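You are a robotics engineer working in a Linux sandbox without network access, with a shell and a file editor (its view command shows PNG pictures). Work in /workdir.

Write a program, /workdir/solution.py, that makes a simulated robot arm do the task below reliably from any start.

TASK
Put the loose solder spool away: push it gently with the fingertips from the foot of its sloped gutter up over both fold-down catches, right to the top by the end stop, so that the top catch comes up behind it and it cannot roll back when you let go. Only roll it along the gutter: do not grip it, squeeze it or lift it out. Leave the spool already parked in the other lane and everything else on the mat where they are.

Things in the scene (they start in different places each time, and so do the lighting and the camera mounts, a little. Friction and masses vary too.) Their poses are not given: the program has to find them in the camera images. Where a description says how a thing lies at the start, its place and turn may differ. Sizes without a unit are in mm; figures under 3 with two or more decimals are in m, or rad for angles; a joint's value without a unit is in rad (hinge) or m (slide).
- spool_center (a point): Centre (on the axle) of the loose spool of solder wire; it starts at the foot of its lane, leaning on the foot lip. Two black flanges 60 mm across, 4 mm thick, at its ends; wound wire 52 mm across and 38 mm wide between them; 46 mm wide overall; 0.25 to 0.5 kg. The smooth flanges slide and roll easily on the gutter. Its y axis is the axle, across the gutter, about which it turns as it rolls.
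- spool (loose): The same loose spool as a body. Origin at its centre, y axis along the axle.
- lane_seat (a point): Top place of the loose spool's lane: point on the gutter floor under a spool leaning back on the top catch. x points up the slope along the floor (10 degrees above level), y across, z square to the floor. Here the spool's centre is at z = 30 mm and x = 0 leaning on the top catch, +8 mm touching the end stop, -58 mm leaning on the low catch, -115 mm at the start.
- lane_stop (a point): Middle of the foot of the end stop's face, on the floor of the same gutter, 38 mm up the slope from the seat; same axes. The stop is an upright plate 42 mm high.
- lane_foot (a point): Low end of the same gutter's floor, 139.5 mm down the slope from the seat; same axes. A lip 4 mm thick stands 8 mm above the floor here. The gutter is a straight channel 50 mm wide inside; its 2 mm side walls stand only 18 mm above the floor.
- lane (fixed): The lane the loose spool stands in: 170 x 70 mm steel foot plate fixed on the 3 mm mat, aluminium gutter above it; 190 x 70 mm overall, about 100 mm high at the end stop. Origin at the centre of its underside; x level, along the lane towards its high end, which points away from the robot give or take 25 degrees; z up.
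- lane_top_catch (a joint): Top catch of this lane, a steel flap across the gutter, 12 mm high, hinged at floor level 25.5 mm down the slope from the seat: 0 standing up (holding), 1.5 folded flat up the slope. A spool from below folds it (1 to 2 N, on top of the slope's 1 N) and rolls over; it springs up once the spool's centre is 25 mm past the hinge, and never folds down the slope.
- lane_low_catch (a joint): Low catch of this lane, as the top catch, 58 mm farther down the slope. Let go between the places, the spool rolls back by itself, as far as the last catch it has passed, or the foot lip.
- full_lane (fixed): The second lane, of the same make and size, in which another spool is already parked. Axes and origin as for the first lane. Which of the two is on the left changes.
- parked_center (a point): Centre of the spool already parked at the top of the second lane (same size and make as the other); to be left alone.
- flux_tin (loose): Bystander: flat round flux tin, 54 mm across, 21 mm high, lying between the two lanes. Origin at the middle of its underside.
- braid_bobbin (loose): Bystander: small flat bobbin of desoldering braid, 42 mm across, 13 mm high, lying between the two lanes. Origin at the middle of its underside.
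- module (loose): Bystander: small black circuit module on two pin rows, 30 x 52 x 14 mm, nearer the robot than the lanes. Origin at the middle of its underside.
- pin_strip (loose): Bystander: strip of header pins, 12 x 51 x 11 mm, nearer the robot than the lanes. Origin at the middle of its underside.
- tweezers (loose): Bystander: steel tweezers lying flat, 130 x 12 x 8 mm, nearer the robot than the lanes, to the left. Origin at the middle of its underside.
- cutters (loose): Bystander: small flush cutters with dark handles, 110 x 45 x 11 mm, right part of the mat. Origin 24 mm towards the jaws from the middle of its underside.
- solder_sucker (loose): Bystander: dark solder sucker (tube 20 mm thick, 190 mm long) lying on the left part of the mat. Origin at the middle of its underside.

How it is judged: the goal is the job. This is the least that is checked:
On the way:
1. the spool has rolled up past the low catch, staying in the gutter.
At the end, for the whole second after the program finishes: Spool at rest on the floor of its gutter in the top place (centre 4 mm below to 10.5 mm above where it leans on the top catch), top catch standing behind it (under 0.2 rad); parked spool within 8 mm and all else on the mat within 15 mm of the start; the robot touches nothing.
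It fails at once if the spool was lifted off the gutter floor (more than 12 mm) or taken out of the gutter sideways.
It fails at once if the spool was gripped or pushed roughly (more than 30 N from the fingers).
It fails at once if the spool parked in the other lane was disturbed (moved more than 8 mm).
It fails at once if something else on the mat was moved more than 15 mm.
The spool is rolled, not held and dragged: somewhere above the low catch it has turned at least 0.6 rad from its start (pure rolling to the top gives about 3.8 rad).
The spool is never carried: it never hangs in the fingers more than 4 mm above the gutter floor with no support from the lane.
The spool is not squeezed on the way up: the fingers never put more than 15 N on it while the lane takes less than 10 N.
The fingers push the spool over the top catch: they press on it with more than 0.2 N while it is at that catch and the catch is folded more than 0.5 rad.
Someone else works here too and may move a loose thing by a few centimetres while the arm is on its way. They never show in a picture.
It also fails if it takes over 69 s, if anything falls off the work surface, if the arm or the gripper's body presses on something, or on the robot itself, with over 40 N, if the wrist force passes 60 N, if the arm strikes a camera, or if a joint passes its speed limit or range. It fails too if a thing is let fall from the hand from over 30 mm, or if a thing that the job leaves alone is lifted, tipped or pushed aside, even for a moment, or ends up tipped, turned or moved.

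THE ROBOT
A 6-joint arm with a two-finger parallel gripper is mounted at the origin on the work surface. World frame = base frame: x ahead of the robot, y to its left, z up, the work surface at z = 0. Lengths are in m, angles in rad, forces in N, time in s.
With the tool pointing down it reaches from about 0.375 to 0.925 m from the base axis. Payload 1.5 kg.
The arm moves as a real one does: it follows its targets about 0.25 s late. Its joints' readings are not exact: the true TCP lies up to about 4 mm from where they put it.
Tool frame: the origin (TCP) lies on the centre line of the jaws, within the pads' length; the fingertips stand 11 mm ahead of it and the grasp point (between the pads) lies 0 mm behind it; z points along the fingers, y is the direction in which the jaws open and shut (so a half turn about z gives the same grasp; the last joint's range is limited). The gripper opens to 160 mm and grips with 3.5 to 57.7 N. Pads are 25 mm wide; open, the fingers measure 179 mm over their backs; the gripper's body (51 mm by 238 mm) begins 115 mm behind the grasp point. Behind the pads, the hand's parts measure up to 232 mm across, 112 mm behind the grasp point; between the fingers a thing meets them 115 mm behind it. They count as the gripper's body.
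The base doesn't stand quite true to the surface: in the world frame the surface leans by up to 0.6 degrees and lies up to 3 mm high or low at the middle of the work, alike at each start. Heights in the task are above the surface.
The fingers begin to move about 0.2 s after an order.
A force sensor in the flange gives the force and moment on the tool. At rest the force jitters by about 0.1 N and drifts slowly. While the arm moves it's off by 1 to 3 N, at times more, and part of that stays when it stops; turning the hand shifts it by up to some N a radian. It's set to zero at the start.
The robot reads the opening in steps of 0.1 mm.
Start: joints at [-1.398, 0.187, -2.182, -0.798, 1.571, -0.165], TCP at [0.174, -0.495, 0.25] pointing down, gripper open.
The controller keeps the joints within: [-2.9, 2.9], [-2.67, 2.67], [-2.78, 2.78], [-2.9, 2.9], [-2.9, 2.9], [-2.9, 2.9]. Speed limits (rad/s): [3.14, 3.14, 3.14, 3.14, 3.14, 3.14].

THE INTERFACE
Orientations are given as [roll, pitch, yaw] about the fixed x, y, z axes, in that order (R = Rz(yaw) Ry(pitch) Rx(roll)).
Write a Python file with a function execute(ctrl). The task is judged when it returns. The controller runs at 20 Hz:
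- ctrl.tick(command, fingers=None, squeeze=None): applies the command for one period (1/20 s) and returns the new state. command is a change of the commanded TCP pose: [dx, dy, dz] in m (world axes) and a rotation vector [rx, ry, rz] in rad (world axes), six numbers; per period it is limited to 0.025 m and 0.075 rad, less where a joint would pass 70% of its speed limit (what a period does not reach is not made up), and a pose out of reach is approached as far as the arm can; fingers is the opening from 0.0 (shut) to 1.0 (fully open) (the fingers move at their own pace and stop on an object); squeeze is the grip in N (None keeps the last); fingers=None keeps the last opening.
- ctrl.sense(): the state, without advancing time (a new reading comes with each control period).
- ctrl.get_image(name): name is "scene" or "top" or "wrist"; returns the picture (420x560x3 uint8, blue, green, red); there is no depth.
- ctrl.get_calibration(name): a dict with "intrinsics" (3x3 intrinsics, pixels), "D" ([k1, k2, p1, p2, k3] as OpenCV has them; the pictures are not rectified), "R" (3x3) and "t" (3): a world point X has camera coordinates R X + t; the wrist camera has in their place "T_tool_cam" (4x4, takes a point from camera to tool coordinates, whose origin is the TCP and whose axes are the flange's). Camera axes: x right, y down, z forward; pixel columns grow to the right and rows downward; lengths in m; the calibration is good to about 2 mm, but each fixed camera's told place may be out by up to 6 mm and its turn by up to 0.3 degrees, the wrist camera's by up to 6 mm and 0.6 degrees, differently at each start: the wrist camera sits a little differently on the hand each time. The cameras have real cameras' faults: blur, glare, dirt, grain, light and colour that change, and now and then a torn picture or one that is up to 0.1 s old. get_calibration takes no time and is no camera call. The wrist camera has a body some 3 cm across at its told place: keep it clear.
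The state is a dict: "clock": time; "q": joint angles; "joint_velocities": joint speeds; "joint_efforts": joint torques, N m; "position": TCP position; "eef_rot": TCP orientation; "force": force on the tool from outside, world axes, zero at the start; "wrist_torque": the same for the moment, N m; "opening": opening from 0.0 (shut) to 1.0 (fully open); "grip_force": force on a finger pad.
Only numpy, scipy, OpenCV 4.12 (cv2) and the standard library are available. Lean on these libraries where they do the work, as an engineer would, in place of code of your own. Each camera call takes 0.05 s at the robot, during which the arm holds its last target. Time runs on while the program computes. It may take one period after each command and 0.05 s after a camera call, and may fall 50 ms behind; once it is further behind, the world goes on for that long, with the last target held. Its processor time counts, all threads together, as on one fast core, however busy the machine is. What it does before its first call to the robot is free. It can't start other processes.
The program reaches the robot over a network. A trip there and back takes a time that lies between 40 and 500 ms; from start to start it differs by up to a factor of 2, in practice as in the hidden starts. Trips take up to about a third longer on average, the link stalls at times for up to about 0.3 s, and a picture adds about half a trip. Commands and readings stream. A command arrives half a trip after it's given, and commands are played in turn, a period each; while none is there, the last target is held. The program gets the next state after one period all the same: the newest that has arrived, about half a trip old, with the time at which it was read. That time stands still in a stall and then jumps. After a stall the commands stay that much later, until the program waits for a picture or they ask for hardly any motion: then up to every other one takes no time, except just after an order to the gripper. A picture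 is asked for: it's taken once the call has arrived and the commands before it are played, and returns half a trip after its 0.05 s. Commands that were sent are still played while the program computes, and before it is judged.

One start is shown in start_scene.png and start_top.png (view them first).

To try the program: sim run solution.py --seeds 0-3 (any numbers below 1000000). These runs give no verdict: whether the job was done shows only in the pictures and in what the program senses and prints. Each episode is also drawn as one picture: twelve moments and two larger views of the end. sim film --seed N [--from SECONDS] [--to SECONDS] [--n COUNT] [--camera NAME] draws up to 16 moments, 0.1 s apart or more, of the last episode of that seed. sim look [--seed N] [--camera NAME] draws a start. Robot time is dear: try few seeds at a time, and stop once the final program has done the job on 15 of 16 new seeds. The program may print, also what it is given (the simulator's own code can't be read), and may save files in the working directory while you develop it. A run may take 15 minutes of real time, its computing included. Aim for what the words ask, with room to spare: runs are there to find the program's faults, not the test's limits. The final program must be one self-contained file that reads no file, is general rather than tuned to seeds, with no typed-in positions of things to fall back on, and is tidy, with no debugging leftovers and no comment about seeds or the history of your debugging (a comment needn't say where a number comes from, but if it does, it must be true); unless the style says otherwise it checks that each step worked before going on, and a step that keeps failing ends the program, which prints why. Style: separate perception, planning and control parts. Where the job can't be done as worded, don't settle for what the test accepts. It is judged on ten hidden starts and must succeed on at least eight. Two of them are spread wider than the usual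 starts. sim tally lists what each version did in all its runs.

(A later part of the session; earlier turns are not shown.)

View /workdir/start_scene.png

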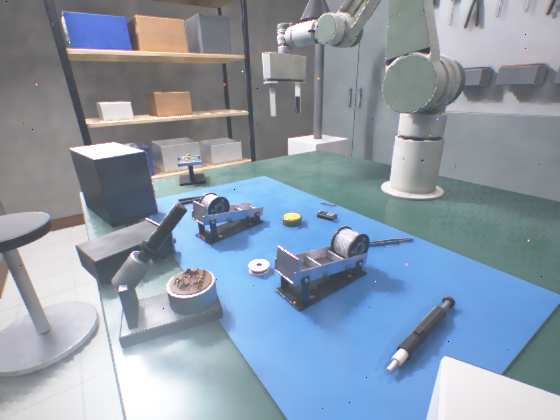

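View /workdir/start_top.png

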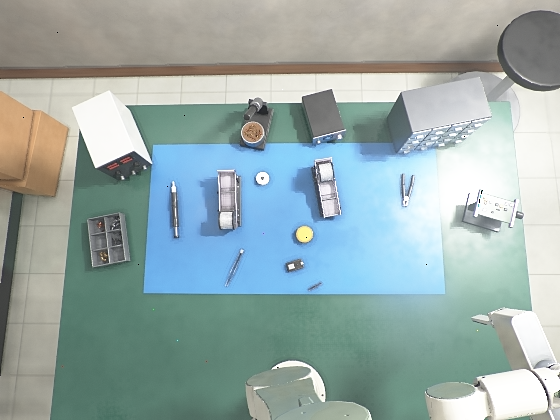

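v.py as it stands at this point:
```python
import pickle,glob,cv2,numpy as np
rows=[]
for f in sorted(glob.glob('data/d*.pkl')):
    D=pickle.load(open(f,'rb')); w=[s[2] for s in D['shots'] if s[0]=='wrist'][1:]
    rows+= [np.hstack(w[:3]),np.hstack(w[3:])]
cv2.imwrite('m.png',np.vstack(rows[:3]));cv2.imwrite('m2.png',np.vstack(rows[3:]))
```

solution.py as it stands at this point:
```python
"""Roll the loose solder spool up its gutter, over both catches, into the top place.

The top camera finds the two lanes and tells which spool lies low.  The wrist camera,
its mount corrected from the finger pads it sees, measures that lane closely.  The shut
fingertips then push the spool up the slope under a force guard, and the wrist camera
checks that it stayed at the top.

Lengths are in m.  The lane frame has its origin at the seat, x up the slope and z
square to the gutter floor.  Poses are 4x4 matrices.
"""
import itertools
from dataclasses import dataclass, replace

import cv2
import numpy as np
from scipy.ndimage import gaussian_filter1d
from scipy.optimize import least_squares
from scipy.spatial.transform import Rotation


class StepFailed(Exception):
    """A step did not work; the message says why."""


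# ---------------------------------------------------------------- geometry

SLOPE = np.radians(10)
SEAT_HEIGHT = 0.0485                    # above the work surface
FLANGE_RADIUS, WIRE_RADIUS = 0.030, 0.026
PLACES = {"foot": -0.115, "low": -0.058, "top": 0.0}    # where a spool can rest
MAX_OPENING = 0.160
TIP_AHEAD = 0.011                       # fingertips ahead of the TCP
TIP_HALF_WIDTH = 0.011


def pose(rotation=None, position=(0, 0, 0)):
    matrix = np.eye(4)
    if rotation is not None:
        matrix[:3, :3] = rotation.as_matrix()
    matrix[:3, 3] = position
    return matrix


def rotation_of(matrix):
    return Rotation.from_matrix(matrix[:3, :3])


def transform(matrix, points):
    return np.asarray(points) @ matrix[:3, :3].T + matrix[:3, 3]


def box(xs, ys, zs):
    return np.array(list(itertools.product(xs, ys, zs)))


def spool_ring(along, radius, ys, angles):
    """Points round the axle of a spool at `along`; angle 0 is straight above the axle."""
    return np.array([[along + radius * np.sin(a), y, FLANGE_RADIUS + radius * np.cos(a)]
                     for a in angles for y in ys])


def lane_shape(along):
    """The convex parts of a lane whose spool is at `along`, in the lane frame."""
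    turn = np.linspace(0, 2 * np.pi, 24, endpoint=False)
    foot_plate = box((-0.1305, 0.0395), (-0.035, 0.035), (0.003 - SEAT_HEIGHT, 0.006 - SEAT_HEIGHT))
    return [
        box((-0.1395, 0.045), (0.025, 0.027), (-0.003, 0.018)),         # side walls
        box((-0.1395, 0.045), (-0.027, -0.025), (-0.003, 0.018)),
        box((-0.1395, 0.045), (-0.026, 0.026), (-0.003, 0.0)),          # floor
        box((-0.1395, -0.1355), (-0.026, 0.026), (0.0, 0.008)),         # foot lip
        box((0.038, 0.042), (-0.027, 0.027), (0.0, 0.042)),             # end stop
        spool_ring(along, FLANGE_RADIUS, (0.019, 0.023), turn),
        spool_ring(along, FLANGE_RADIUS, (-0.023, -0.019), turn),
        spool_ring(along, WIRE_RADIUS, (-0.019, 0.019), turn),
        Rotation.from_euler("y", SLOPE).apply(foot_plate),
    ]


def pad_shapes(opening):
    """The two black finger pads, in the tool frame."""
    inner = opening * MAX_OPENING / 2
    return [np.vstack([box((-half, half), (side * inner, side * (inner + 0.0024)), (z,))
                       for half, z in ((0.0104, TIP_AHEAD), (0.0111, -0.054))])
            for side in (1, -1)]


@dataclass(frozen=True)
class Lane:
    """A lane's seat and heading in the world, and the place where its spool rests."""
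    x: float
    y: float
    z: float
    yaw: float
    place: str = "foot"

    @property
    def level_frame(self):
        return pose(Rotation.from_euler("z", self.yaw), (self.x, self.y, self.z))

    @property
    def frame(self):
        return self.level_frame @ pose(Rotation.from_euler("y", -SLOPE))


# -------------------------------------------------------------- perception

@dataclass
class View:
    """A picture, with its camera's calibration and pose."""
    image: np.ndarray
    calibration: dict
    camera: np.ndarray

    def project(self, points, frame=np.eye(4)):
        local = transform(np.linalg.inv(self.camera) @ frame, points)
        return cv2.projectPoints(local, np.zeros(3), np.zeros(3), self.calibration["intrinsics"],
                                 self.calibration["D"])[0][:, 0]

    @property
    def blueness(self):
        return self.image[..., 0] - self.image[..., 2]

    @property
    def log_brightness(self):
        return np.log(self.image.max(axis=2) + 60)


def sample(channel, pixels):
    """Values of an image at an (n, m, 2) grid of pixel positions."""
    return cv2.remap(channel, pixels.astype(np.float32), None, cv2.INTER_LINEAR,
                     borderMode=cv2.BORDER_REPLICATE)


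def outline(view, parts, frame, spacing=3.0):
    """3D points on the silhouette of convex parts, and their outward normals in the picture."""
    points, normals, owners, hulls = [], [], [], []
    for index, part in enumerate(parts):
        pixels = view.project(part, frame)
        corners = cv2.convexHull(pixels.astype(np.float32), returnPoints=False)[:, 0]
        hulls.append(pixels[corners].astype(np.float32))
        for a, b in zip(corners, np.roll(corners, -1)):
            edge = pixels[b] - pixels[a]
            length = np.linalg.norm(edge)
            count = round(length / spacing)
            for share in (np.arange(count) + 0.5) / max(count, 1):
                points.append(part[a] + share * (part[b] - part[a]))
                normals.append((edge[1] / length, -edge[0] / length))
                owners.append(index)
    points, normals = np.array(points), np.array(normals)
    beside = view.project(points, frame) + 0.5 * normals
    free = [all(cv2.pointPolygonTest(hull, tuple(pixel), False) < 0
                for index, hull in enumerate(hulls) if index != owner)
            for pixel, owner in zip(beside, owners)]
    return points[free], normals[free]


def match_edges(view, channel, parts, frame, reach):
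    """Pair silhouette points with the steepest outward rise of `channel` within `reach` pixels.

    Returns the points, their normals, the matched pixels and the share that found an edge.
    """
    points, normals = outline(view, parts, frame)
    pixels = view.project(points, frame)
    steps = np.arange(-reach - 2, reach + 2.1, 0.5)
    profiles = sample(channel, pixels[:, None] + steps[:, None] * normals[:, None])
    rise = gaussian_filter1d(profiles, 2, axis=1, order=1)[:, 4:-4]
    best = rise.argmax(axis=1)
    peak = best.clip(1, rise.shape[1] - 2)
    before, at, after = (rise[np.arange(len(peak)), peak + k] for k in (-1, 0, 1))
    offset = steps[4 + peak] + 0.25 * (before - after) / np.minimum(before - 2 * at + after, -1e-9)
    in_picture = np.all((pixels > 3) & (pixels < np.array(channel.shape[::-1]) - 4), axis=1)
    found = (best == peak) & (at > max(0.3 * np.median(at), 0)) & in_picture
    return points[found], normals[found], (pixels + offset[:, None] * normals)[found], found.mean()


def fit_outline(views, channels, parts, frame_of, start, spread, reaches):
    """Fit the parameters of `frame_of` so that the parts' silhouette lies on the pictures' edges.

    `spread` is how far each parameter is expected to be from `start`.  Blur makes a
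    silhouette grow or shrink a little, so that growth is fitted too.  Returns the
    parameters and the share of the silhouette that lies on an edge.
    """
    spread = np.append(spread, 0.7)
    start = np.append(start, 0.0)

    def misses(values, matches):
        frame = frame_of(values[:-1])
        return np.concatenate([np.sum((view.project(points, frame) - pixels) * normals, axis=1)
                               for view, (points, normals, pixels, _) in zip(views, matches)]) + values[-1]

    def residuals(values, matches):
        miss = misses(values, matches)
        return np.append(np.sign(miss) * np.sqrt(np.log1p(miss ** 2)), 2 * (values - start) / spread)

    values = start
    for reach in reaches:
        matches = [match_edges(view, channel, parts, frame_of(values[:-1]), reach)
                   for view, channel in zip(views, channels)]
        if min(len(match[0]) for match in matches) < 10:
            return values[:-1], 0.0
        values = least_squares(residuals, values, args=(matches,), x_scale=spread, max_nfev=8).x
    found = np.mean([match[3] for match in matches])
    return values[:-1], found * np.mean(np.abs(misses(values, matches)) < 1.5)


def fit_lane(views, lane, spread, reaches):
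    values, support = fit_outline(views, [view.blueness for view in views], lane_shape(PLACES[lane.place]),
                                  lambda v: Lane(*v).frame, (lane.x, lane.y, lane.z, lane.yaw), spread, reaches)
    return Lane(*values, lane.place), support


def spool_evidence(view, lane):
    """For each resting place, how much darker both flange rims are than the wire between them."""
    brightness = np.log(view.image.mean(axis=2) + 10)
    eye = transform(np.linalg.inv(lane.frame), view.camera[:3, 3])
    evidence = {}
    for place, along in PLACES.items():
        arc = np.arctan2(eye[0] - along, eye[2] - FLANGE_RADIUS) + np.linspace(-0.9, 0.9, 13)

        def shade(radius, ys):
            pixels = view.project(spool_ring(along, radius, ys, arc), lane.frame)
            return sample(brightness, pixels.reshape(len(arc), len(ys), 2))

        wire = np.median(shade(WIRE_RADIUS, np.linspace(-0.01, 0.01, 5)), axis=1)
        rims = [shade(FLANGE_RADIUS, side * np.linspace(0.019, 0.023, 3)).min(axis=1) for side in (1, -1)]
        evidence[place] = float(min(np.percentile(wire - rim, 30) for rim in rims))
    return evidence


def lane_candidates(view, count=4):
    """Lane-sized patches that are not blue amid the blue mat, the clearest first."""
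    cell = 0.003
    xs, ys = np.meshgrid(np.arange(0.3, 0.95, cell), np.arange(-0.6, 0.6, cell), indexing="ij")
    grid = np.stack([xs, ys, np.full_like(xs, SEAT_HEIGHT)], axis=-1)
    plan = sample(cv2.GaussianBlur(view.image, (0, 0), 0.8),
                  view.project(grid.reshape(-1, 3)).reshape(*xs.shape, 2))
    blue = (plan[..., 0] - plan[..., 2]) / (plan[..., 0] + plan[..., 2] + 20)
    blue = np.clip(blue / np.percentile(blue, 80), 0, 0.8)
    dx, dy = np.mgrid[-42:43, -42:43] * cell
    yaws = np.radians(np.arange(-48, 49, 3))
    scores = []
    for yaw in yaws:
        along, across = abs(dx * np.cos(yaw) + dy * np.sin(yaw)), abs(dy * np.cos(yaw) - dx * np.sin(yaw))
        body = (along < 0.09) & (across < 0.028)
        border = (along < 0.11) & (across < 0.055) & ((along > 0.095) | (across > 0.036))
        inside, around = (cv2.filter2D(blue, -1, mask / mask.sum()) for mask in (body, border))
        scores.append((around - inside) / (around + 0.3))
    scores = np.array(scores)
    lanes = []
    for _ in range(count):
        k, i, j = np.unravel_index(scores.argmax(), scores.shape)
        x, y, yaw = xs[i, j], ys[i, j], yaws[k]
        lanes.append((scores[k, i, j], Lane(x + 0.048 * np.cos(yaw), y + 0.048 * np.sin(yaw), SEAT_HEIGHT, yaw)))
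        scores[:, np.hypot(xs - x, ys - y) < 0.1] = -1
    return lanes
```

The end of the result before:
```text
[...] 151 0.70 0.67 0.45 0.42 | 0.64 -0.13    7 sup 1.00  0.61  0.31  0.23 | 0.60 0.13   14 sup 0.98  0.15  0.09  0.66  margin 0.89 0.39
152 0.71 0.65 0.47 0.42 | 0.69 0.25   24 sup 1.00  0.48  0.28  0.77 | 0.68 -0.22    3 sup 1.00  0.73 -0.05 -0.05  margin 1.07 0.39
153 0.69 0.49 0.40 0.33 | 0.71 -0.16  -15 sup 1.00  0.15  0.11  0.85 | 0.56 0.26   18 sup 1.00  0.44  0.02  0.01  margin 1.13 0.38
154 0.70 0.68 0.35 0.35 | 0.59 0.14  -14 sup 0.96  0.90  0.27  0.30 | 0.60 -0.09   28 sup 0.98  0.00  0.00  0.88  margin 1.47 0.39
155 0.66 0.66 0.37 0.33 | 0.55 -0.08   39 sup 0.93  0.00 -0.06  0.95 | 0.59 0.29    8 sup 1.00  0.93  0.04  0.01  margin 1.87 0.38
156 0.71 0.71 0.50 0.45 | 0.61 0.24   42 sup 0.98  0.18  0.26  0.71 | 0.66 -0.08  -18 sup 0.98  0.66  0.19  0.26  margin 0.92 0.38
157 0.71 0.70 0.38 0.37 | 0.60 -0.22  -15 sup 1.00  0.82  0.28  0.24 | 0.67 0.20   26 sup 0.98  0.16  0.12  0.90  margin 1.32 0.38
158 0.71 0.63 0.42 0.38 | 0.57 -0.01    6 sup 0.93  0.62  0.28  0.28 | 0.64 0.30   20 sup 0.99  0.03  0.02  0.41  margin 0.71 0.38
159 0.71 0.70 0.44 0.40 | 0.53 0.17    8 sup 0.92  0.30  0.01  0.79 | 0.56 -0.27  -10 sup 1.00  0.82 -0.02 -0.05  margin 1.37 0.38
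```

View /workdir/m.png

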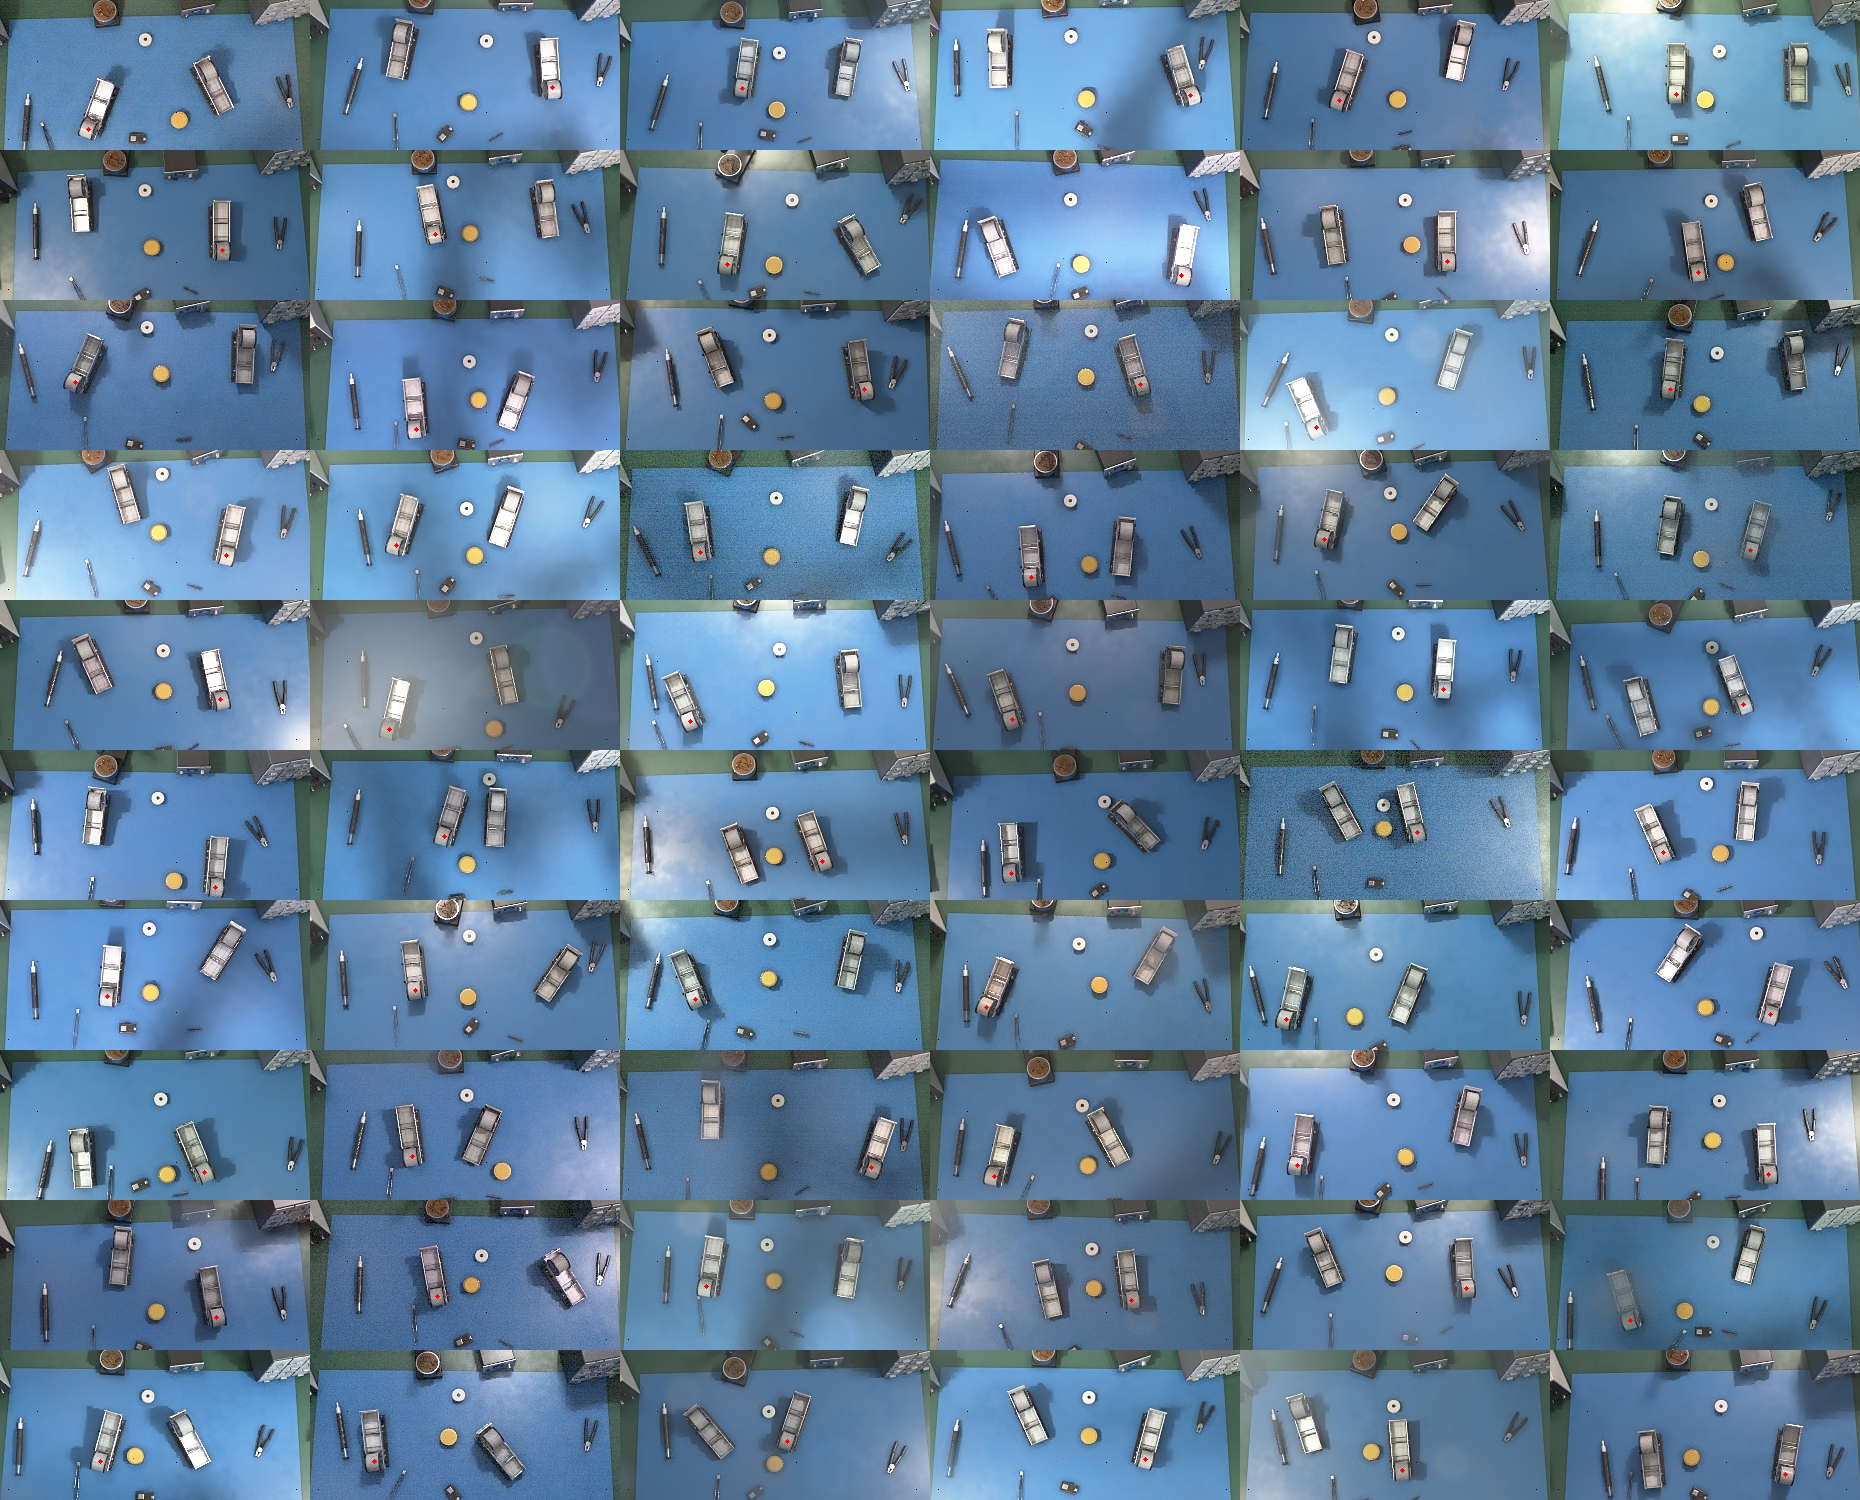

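```bash
cd /workdir; python3 - <<'E'
s=open('solution.py').read()
s=s.replace('np.arange(-48, 49, 3)','np.arange(-60, 61, 4)')
s+='''

def find_lanes(view):
    """The two lanes in a top view; first the one whose spool looks to be at the foot."""
    fits = []
    for score, guess in lane_candidates(view):
        lane, support = fit_lane([view], guess, (0.01, 0.01, 0.002, 0.06), (6, 3, 2))
        fits.append((score * support, lane))
    lanes = [lane for quality, lane in sorted(fits, key=lambda fit: -fit[0])[:2] if quality > 0.2]

    def lowness(lane):
        evidence = spool_evidence(view, lane)
        return evidence["foot"] - evidence["top"]

    return sorted(lanes, key=lowness, reverse=True)


def fit_camera_mount(image, calibration, opening):
    """The wrist camera's pose on the tool, from where it sees the open finger pads."""
    def mount(values):
        return calibration["T_tool_cam"] @ pose(Rotation.from_rotvec(values[3:]), values[:3])

    view = View(image, calibration, np.eye(4))
    values, support = fit_outline([view], [view.log_brightness], pad_shapes(opening),
                                  lambda v: np.linalg.inv(mount(v)), np.zeros(6),
                                  [0.006] * 3 + [0.005] * 3, (22, 14, 8, 4, 2))
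    return mount(values), support


def spool_place(views, lane):
    """Where the lane's spool rests, or None if the pictures do not show it clearly."""
    evidence = [spool_evidence(view, lane) for view in views]
    ranked = sorted(((np.mean([e[place] for e in evidence]), place) for place in PLACES), reverse=True)
    (best, place), (second, _) = ranked[:2]
    return place if best > 0.15 and best > 1.5 * second else None


# ---------------------------------------------------------------- planning

TIP_HEIGHT = 0.022          # above the floor: clear of the catches, below the axle
CLEAR_HEIGHT = 0.085        # above the floor: clear of the spool
APPROACH_GAP = 0.014        # between fingers and spool when they go down behind it
CREEP_FROM = -0.006         # from this spool position on, the push is slow
PUSH_TO = 0.004             # midway between the top catch rising and the end stop
FINGERS_DOWN = Rotation.from_euler("x", np.pi)      # wrist camera on the uphill side


def survey_poses(lane):
    """Two tool poses that show the wrist camera the whole lane, the second from straight above."""
    return [lane.level_frame @ pose(FINGERS_DOWN, offset)
            for offset in ((-0.085, -0.04, 0.17), (-0.085, 0.0, 0.11))]


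def push_pose(lane, along, tip_height=TIP_HEIGHT):
    """Tool pose, square to the floor, whose shut fingers touch the wire of a spool at `along`."""
    return lane.frame @ pose(FINGERS_DOWN, (along - WIRE_RADIUS - TIP_HALF_WIDTH, 0, tip_height + TIP_AHEAD))


def path(start, goal, speed, round_base=False):
    """Poses, one per period, from start to goal: straight, or swinging round the robot's base."""
    ends = np.array([start[:3, 3], goal[:3, 3]])
    turn = (rotation_of(goal) * rotation_of(start).inv()).as_rotvec()
    seconds = max(np.linalg.norm(ends[1] - ends[0]) / speed, np.linalg.norm(turn) / TURN_SPEED, PERIOD)
    ramp = np.ones(8) if speed > 0.05 else np.ones(3)
    pace = np.convolve(np.ones(int(np.ceil(seconds / PERIOD))), ramp)
    if round_base:
        ends[:, :2] = np.column_stack([np.hypot(ends[:, 0], ends[:, 1]), np.arctan2(ends[:, 1], ends[:, 0])])
    for share in np.cumsum(pace) / pace.sum():
        point = ends[0] + share * (ends[1] - ends[0])
        if round_base:
            point[:2] = point[0] * np.cos(point[1]), point[0] * np.sin(point[1])
        yield pose(Rotation.from_rotvec(share * turn) * rotation_of(start), point)


# ----------------------------------------------------------------- control

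PERIOD = 0.05
TRAVEL_SPEED, DESCENT_SPEED, PUSH_SPEED, CREEP_SPEED = 0.25, 0.03, 0.015, 0.004     # m/s
TURN_SPEED = 0.7                # rad/s
FORCE_LIMIT = 9.0               # N above the reading at rest


class Robot:
    """Moves the tool along planned paths and takes pictures."""

    def __init__(self, ctrl):
        self.ctrl = ctrl
        self.calibrations = {name: ctrl.get_calibration(name) for name in ("top", "wrist")}
        self.state = ctrl.sense()
        self.target = self.tool
        self.fingers = 1.0

    @property
    def tool(self):
        return pose(Rotation.from_euler("xyz", self.state["eef_rot"]), self.state["position"])

    def step(self, target):
        shift = target[:3, 3] - self.target[:3, 3]
        turn = (rotation_of(target) * rotation_of(self.target).inv()).as_rotvec()
        self.state = self.ctrl.tick([*shift, *turn], fingers=self.fingers)
        self.target = target

    def settle(self):
        """Wait until the commands sent have been played and the arm and fingers are still."""
        history = []
        for _ in range(80):
            self.step(self.target)
            if not history or self.state["clock"] > history[-1]["clock"]:
                history.append(self.state)
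            if len(history) >= 10:
                earlier = history[-5]
                if (np.linalg.norm(self.state["position"] - earlier["position"]) < 0.0003
                        and np.abs(self.state["joint_velocities"]).max() < 0.01
                        and abs(self.state["opening"] - earlier["opening"]) < 0.005):
                    return
        raise StepFailed("the arm did not come to rest")

    def travel(self, goal, round_base=False):
        """Move through free space, making up for any difference between target and tool."""
        for _ in range(3):
            for target in path(self.target, goal, TRAVEL_SPEED, round_base):
                self.step(target)
            self.settle()
            miss = np.linalg.inv(goal) @ self.tool
            if np.linalg.norm(miss[:3, 3]) < 0.0015 and rotation_of(miss).magnitude() < 0.006:
                return
            self.target = self.tool
        raise StepFailed("the arm could not reach a planned pose")

    def force_at_rest(self):
        readings = []
        for _ in range(4):
            self.step(self.target)
            readings.append(self.state["force"])
        return np.mean(readings, axis=0)

    def guarded_move(self, goal, speed, zero, limit=FORCE_LIMIT):
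        """Move straight; return False at once if the force strays from `zero` by over `limit`."""
        for target in path(self.target, goal, speed):
            self.step(target)
            if np.linalg.norm(self.state["force"] - zero) > limit:
                return False
        return True

    def set_fingers(self, opening):
        self.fingers = opening

    def picture(self, name):
        """The median of three pictures, which sheds grain and torn frames."""
        image = np.median([self.ctrl.get_image(name) for _ in range(3)], axis=0).astype(np.float32)
        self.state = self.ctrl.sense()
        return image

    def top_view(self):
        calibration = self.calibrations["top"]
        world_to_camera = pose(Rotation.from_matrix(calibration["R"]), calibration["t"])
        return View(self.picture("top"), calibration, np.linalg.inv(world_to_camera))

    def wrist_view(self, mount):
        image = self.picture("wrist")
        return View(image, self.calibrations["wrist"], self.tool @ mount)
'''
open('solution.py','w').write(s)
E
cat > t2.py <<'E'
from solution import *
import pickle,glob,time
np.set_printoptions(precision=1,suppress=True,linewidth=200)
rng=np.random.default_rng(0)
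for f in sorted(glob.glob('data/d*.pkl')):
    D=pickle.load(open(f,'rb'));c=D['cal']['wrist'];W={s[1]:s for s in D['shots'] if s[0]=='wrist'}
    for tag in ('s','A0','B0','A1','B1'):
        _,_,im,st=W[tag];t=time.time();m,sup=fit_camera_mount(im.astype(np.float32),c,st['opening']);t=time.time()-t
        tip=transform(np.linalg.inv(m),[.011,0,.011])
        bad=0
        for k in range(10):
            d=rng.normal(size=3);d*=.009/np.linalg.norm(d)
            c2=dict(c,T_tool_cam=m@pose(Rotation.from_rotvec(rng.normal(size=3)*.005),d));m2,s2=fit_camera_mount(im.astype(np.float32),c2,st['opening'])
            bad=max(bad,np.linalg.norm(transform(np.linalg.inv(m2),[.011,0,.011])-tip))
        print(tag,tip*1000,(m[:3,3]-c['T_tool_cam'][:3,3])*1000,'%.2f %.2fs worst %.1f'%(sup,t,bad*1000))
    ct=D['cal']['top'];L=find_lanes(View(D['shots'][0][2].astype(np.float32),ct,np.linalg.inv(pose(Rotation.from_matrix(ct['R']),ct['t']))))
    for l in L:
        k=int(l.y>np.mean([q.y for q in L]))
        vs=[View(W[t+str(k)][2].astype(np.float32),c,pose(Rotation.from_euler('xyz',W[t+str(k)][3]['eef_rot']),W[t+str(k)][3]['position'])@m) for t in 'AB']
        print('top',np.array([l.x,l.y,l.z,l.yaw])*1000)
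        for v in ([vs[0]],[vs[1]],vs):
            l2,sup=fit_lane(v,l,(.01,.01,.006,.06),(16,8,4,3));l2=replace(l2,place=spool_place(v,l2) or 'foot');l2,sup=fit_lane(v,l2,(.01,.01,.006,.06),(4,3))
            print('   ',np.array([l2.x,l2.y,l2.z,l2.yaw])*1000,l2.place,'%.2f'%sup,{a:round(b,2) for a,b in spool_evidence(v[-1],l2).items()})
E
python3 t2.py
```

```text
s [ -3.9  16.4 199.2] [1.6 2.4 8.4] 0.54 0.04s worst 9.6
A0 [ -0.2  18.8 206.3] [ 5.8 -1.2  2.1] 0.99 0.04s worst 0.3
B0 [ -0.3  18.8 206.2] [ 5.7 -1.1  2.2] 0.98 0.04s worst 0.3
A1 [ -0.2  18.8 206.3] [ 5.6 -0.9  2. ] 0.99 0.04s worst 0.4
B1 [ -0.2  18.9 206.4] [ 5.5 -1.1  1.9] 0.99 0.04s worst 8.3
top [ 639.3  145.1   48.5 -319.6]
    [ 629.1  141.9   44.2 -333.7] foot 0.89 {'foot': 0.57, 'low': 0.05, 'top': 0.07}
    [ 629.5  142.6   44.6 -328.2] foot 0.76 {'foot': 0.59, 'low': -0.05, 'top': -0.04}
    [ 629.3  142.    44.9 -334. ] foot 0.79 {'foot': 0.6, 'low': 0.01, 'top': -0.03}
top [ 690.9 -145.8   48.5 -223.8]
    [ 694.3 -148.7   43.6 -217.7] top 0.57 {'foot': 0.09, 'low': 0.05, 'top': 0.32}
    [ 680.3 -145.    45.  -218. ] top 0.71 {'foot': -0.02, 'low': 0.07, 'top': 0.71}
    [ 697.4 -149.4   43.3 -221.5] foot 0.49 {'foot': 0.04, 'low': 0.15, 'top': 0.15}
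s [  0.1  18.2 203.6] [ 4.5 -2.4  4.6] 0.96 0.04s worst 0.6
A0 [  0.   18.4 203.5] [ 4.4 -2.3  4.6] 0.99 0.04s worst 0.2
B0 [  0.   18.5 203.5] [ 4.5 -2.4  4.7] 0.98 0.04s worst 0.2
A1 [  0.   18.4 203.3] [ 4.3 -2.4  4.7] 0.98 0.04s worst 0.2
B1 [  0.   18.4 203.3] [ 4.4 -2.5  4.8] 0.99 0.04s worst 0.2
top [ 604.8   65.3   48.6 -397.3]
    [ 596.6   64.2   46.7 -400.2] foot 0.84 {'foot': 0.4, 'low': 0.0, 'top': 0.06}
    [ 596.5   64.3   46.  -396.1] foot 0.73 {'foot': 0.42, 'low': -0.13, 'top': 0.08}
    [ 596.5   64.2   46.3 -399.5] foot 0.81 {'foot': 0.46, 'low': -0.2, 'top': 0.09}
top [ 659.2 -174.7   48.5  231. ]
    [ 649.3 -171.5   46.3  276.6] top 0.81 {'foot': -0.01, 'low': -0.02, 'top': 0.58}
    [ 667.9 -167.    46.4  267.5] top 0.33 {'foot': 0.05, 'low': 0.09, 'top': 0.15}
    [ 667.8 -166.    48.4  279.8] foot 0.49 {'foot': 0.07, 'low': 0.07, 'top': 0.18}
s [ -5.4  17.4 204.3] [3.7 3.4 3.6] 0.97 0.04s worst 0.3
A0 [ -5.5  17.6 204.2] [3.6 3.7 3.7] 0.98 0.04s worst 0.3
B0 [ -5.4  17.6 204.1] [4.  3.5 3.9] 0.93 0.05s worst 0.4
A1 [ -5.3  17.4 204.3] [3.6 3.6 3.6] 0.92 0.05s worst 0.3
B1 [ -5.4  17.4 204.1] [3.6 3.4 3.8] 0.91 0.04s worst 0.4
top [ 546.3 -273.8   48.5  364.9]
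    [ 547.4 -280.8   44.3  384.1] foot 0.90 {'foot': 0.56, 'low': -0.06, 'top': 0.02}
    [ 549.5 -280.    48.5  383.6] foot 0.62 {'foot': 0.62, 'low': -0.01, 'top': 0.39}
    [ 547.5 -280.9   43.2  382.4] foot 0.76 {'foot': 0.63, 'low': -0.12, 'top': 0.25}
top [668.3 301.2  48.5 -84.9]
    [ 668.7  288.2   48.7 -152.9] top 0.82 {'foot': 0.15, 'low': 0.29, 'top': 0.59}
    [ 667.1  288.7   45.3 -150.9] top 0.55 {'foot': 0.08, 'low': 0.4, 'top': 0.74}
    [ 668.6  288.3   49.6 -153.1] top 0.63 {'foot': 0.09, 'low': 0.41, 'top': 0.68}
```

```bash
cd /workdir; python3 - <<'E'
s=open('solution.py').read()
a=s.index('def match_edges');b=s.index('def spool_evidence')
s=s[:a]+'''def best_shift(channel, pixels, normals, search):
    """The shift of an outline, up to `search` pixels each way, that puts most of it on rising edges."""
    shifts = np.mgrid[-search:search + 1:2, -search:search + 1:2].reshape(2, -1).T
    moved = pixels[None] + shifts[:, None]
    rise = sample(channel, moved + 2.5 * normals) - sample(channel, moved - 2.5 * normals)
    typical = np.median(rise.max(axis=0)) + 1e-6
    return shifts[np.tanh(2 * rise / typical).sum(axis=1).argmax()]


def match_edges(view, channel, parts, frame, reach, search):
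    """Pair silhouette points with the steepest outward rise of `channel` within `reach` pixels.

    Returns the points, their normals, the matched pixels and the share that found an edge.
    """
    points, normals = outline(view, parts, frame)
    pixels = view.project(points, frame)
    if search:
        pixels += best_shift(channel, pixels, normals, search)
    steps = np.arange(-reach - 2, reach + 2.1, 0.5)
    profiles = sample(channel, pixels[:, None] + steps[:, None] * normals[:, None])
    rise = gaussian_filter1d(profiles, 2, axis=1, order=1)[:, 4:-4]
    best = rise.argmax(axis=1)
    peak = best.clip(1, rise.shape[1] - 2)
    before, at, after = (rise[np.arange(len(peak)), peak + k] for k in (-1, 0, 1))
    offset = steps[4 + peak] + 0.25 * (before - after) / np.minimum(before - 2 * at + after, -1e-9)
    in_picture = np.all((pixels > 3) & (pixels < np.array(channel.shape[::-1]) - 4), axis=1)
    found = (best == peak) & (at > max(0.3 * np.median(at), 0)) & in_picture
    return points[found], normals[found], (pixels + offset[:, None] * normals)[found], found.mean()


def fit_outline(views, channels, parts, frame_of, start, spread, search, reaches):
    """Fit the parameters of `frame_of` so that the parts' silhouette lies on the pictures' edges.

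    `spread` is how far each parameter is expected to be from `start`.  Blur makes a
    silhouette grow or shrink a little, so that growth is fitted too.  Returns the
    parameters and the share of the silhouette that lies on an edge.
    """
    spread = np.append(spread, 0.7)
    start = np.append(start, 0.0)

    def misses(values, matches):
        frame = frame_of(values[:-1])
        return np.concatenate([np.sum((view.project(points, frame) - pixels) * normals, axis=1)
                               for view, (points, normals, pixels, _) in zip(views, matches)]) + values[-1]

    def residuals(values, matches):
        return np.append(misses(values, matches), 2 * (values - start) / spread)

    values = start
    for index, reach in enumerate(reaches):
        matches = [match_edges(view, channel, parts, frame_of(values[:-1]), reach, 0 if index else search)
                   for view, channel in zip(views, channels)]
        if min(len(match[0]) for match in matches) < 10:
            return values[:-1], 0.0
        values = least_squares(residuals, values, args=(matches,), x_scale=spread, max_nfev=10,
                               loss="cauchy" if index else "soft_l1", f_scale=1.0 if index else 2.0).x
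    found = np.mean([match[3] for match in matches])
    return values[:-1], found * np.mean(np.abs(misses(values, matches)) < 1.5)


def fit_lane(views, lane, height_spread, search, reaches):
    values, support = fit_outline(views, [view.blueness for view in views], lane_shape(PLACES[lane.place]),
                                  lambda v: Lane(*v).frame, (lane.x, lane.y, lane.z, lane.yaw),
                                  (0.015, 0.015, height_spread, 0.06), search, reaches)
    return Lane(*values, lane.place), support


'''+s[b:]
s=s.replace('(0.01, 0.01, 0.002, 0.06), (6, 3, 2))','0.002, 6, (4, 3, 2))').replace('(22, 14, 8, 4, 2)','24, (6, 4, 2)')
s=s.replace('''

# ---------------------------------------------------------------- planning''','''

def measure_lane(views, guess):
    """The lane as wrist views show it, with its spool's place; None if they are unclear."""
    fits = [fit_lane(views, replace(guess, place=place), 0.006, 24, (8, 4, 3)) for place in PLACES]
    agreed = [(lane, support) for lane, support in fits
              if support > 0.5 and spool_place(views, lane) == lane.place]
    return max(agreed, key=lambda fit: fit[1])[0] if agreed else None


# ---------------------------------------------------------------- planning''')
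open('solution.py','w').write(s)
t=open('t2.py').read()
a=t.index('            l2,sup=')
t=t[:a]+'''            t=time.time();l2=measure_lane(v,l);t=time.time()-t
            if l2 is None: print('    NONE',[fit_lane(v,replace(l,place=p),.006,24,(8,4,3)) for p in PLACES]);continue
            print('   ',np.array([l2.x,l2.y,l2.z,l2.yaw])*1000,l2.place,'%.2fs'%t,'%.2f'%fit_lane(v,l2,.006,0,(3,))[1],{a:round(b,2) for a,b in spool_evidence(v[-1],l2).items()})
'''
open('t2.py','w').write(t)
E
python3 t2.py; python3 - <<'E'
import sys;sys.path.insert(0,'/workdir')
from solution import *
import pickle,glob,time
D=pickle.load(open(sorted(glob.glob('/workdir/data/d*.pkl'))[0],'rb'));c=D['cal']['top']
cam=np.linalg.inv(pose(Rotation.from_matrix(c['R']),c['t']))
Q=[]
for f in sorted(glob.glob('/workdir/looks/*.png')):
    v=View(cv2.imread(f).astype(np.float32),c,cam)
    Q.append([a*fit_lane([v],l,.002,6,(4,3,2))[1] for a,l in lane_candidates(v)])
Q=np.array(Q);print(np.sort(Q[:,:2].min(1))[:6],np.sort(Q[:,2:].max(1))[-6:],np.sort(Q[:,:2].min(1)-Q[:,2:].max(1))[:5])
E
```

```text
s [ -0.1  18.5 206.7] [5.7 0.1 1.7] 0.85 0.04s worst 14.3
A0 [ -0.2  18.8 206.3] [ 5.9 -0.8  2.2] 0.99 0.03s worst 2.2
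B0 [ -0.3  18.8 206.2] [ 5.8 -0.4  2.2] 0.99 0.03s worst 3.4
A1 [ -0.2  18.8 206.3] [ 5.7 -0.1  2. ] 0.99 0.03s worst 1.4
B1 [ -0.2  18.9 206.3] [ 5.6 -0.4  2. ] 0.99 0.03s worst 1.4
top [ 639.2  144.9   48.5 -322.6]
    [ 629.2  142.4   44.2 -334. ] foot 0.14s 0.88 {'foot': 0.59, 'low': 0.07, 'top': 0.1}
    [ 629.4  142.6   44.7 -333.4] foot 0.18s 0.75 {'foot': 0.57, 'low': -0.04, 'top': -0.03}
    [ 629.4  142.4   44.9 -334.1] foot 0.29s 0.81 {'foot': 0.58, 'low': -0.05, 'top': -0.03}
top [ 690.9 -145.8   48.5 -224.2]
    [ 680.  -145.    44.4 -217.7] top 0.13s 0.85 {'foot': -0.02, 'low': -0.02, 'top': 0.66}
    [ 680.3 -144.9   45.3 -221.5] top 0.16s 0.72 {'foot': -0.01, 'low': 0.01, 'top': 0.73}
    [ 680.2 -145.    44.9 -219.5] top 0.26s 0.76 {'foot': -0.02, 'low': 0.05, 'top': 0.71}
s [  0.   18.2 203.6] [ 4.6 -2.3  4.6] 0.96 0.03s worst 2.7
A0 [ -0.   18.4 203.5] [ 4.5 -2.2  4.6] 0.99 0.03s worst 2.1
B0 [ -0.   18.5 203.5] [ 4.6 -2.3  4.7] 0.97 0.03s worst 4.0
A1 [ -0.   18.4 203.3] [ 4.4 -2.3  4.8] 0.99 0.03s worst 7.4
B1 [ -0.   18.4 203.3] [ 4.5 -2.5  4.8] 0.99 0.03s worst 5.0
top [ 604.8   65.4   48.5 -395.4]
    [ 596.4   64.    46.8 -401.1] foot 0.14s 0.84 {'foot': 0.4, 'low': 0.0, 'top': 0.05}
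    [ 596.4   64.2   46.  -396.2] foot 0.18s 0.75 {'foot': 0.43, 'low': -0.13, 'top': 0.09}
    [ 596.4   64.1   46.3 -399.6] foot 0.29s 0.79 {'foot': 0.44, 'low': -0.17, 'top': 0.1}
top [ 659.2 -174.7   48.4  232.1]
    [ 649.3 -171.8   46.6  275.5] top 0.14s 0.82 {'foot': -0.01, 'low': -0.02, 'top': 0.57}
    [ 650.  -171.1   47.2  280.9] top 0.17s 0.71 {'foot': -0.0, 'low': 0.02, 'top': 0.75}
    [ 649.8 -171.3   47.5  279.4] top 0.28s 0.77 {'foot': -0.01, 'low': 0.03, 'top': 0.75}
s [ -5.4  17.3 204.4] [3.7 3.6 3.6] 0.97 0.03s worst 3.8
A0 [ -5.5  17.6 204.2] [3.7 3.9 3.7] 0.98 0.03s worst 9.7
B0 [ -5.5  17.6 204. ] [3.9 3.9 4. ] 0.96 0.03s worst 5.3
A1 [ -5.1  17.3 204.6] [3.7 3.2 3.3] 0.89 0.03s worst 4.3
B1 [ -5.5  17.4 204. ] [3.7 3.7 3.9] 0.91 0.03s worst 7.3
top [ 546.3 -273.8   48.5  365.4]
    [ 547.3 -281.    44.3  382.2] foot 0.14s 0.91 {'foot': 0.56, 'low': -0.05, 'top': 0.01}
    [ 549.5 -280.1   48.4  382. ] foot 0.15s 0.63 {'foot': 0.63, 'low': -0.03, 'top': 0.36}
    [ 547.4 -281.    42.9  381.5] foot 0.27s 0.76 {'foot': 0.63, 'low': -0.13, 'top': 0.2}
top [ 668.1  299.5   48.5 -106. ]
    [ 668.5  288.    48.9 -155. ] top 0.14s 0.82 {'foot': 0.15, 'low': 0.3, 'top': 0.59}
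    [ 665.9  289.    40.7 -150.7] top 0.16s 0.57 {'foot': 0.09, 'low': 0.36, 'top': 0.72}
    [ 668.5  288.2   49.7 -154.9] top 0.26s 0.63 {'foot': 0.09, 'low': 0.41, 'top': 0.67}
[0.40400121 0.41744721 0.48442519 0.53364912 0.53647709 0.53908313] [0.27952888 0.2846861  0.29205625 0.29218489 0.29995955 0.32380128] [0.17641378 0.20245726 0.26197012 0.27925321 0.31487866]
```

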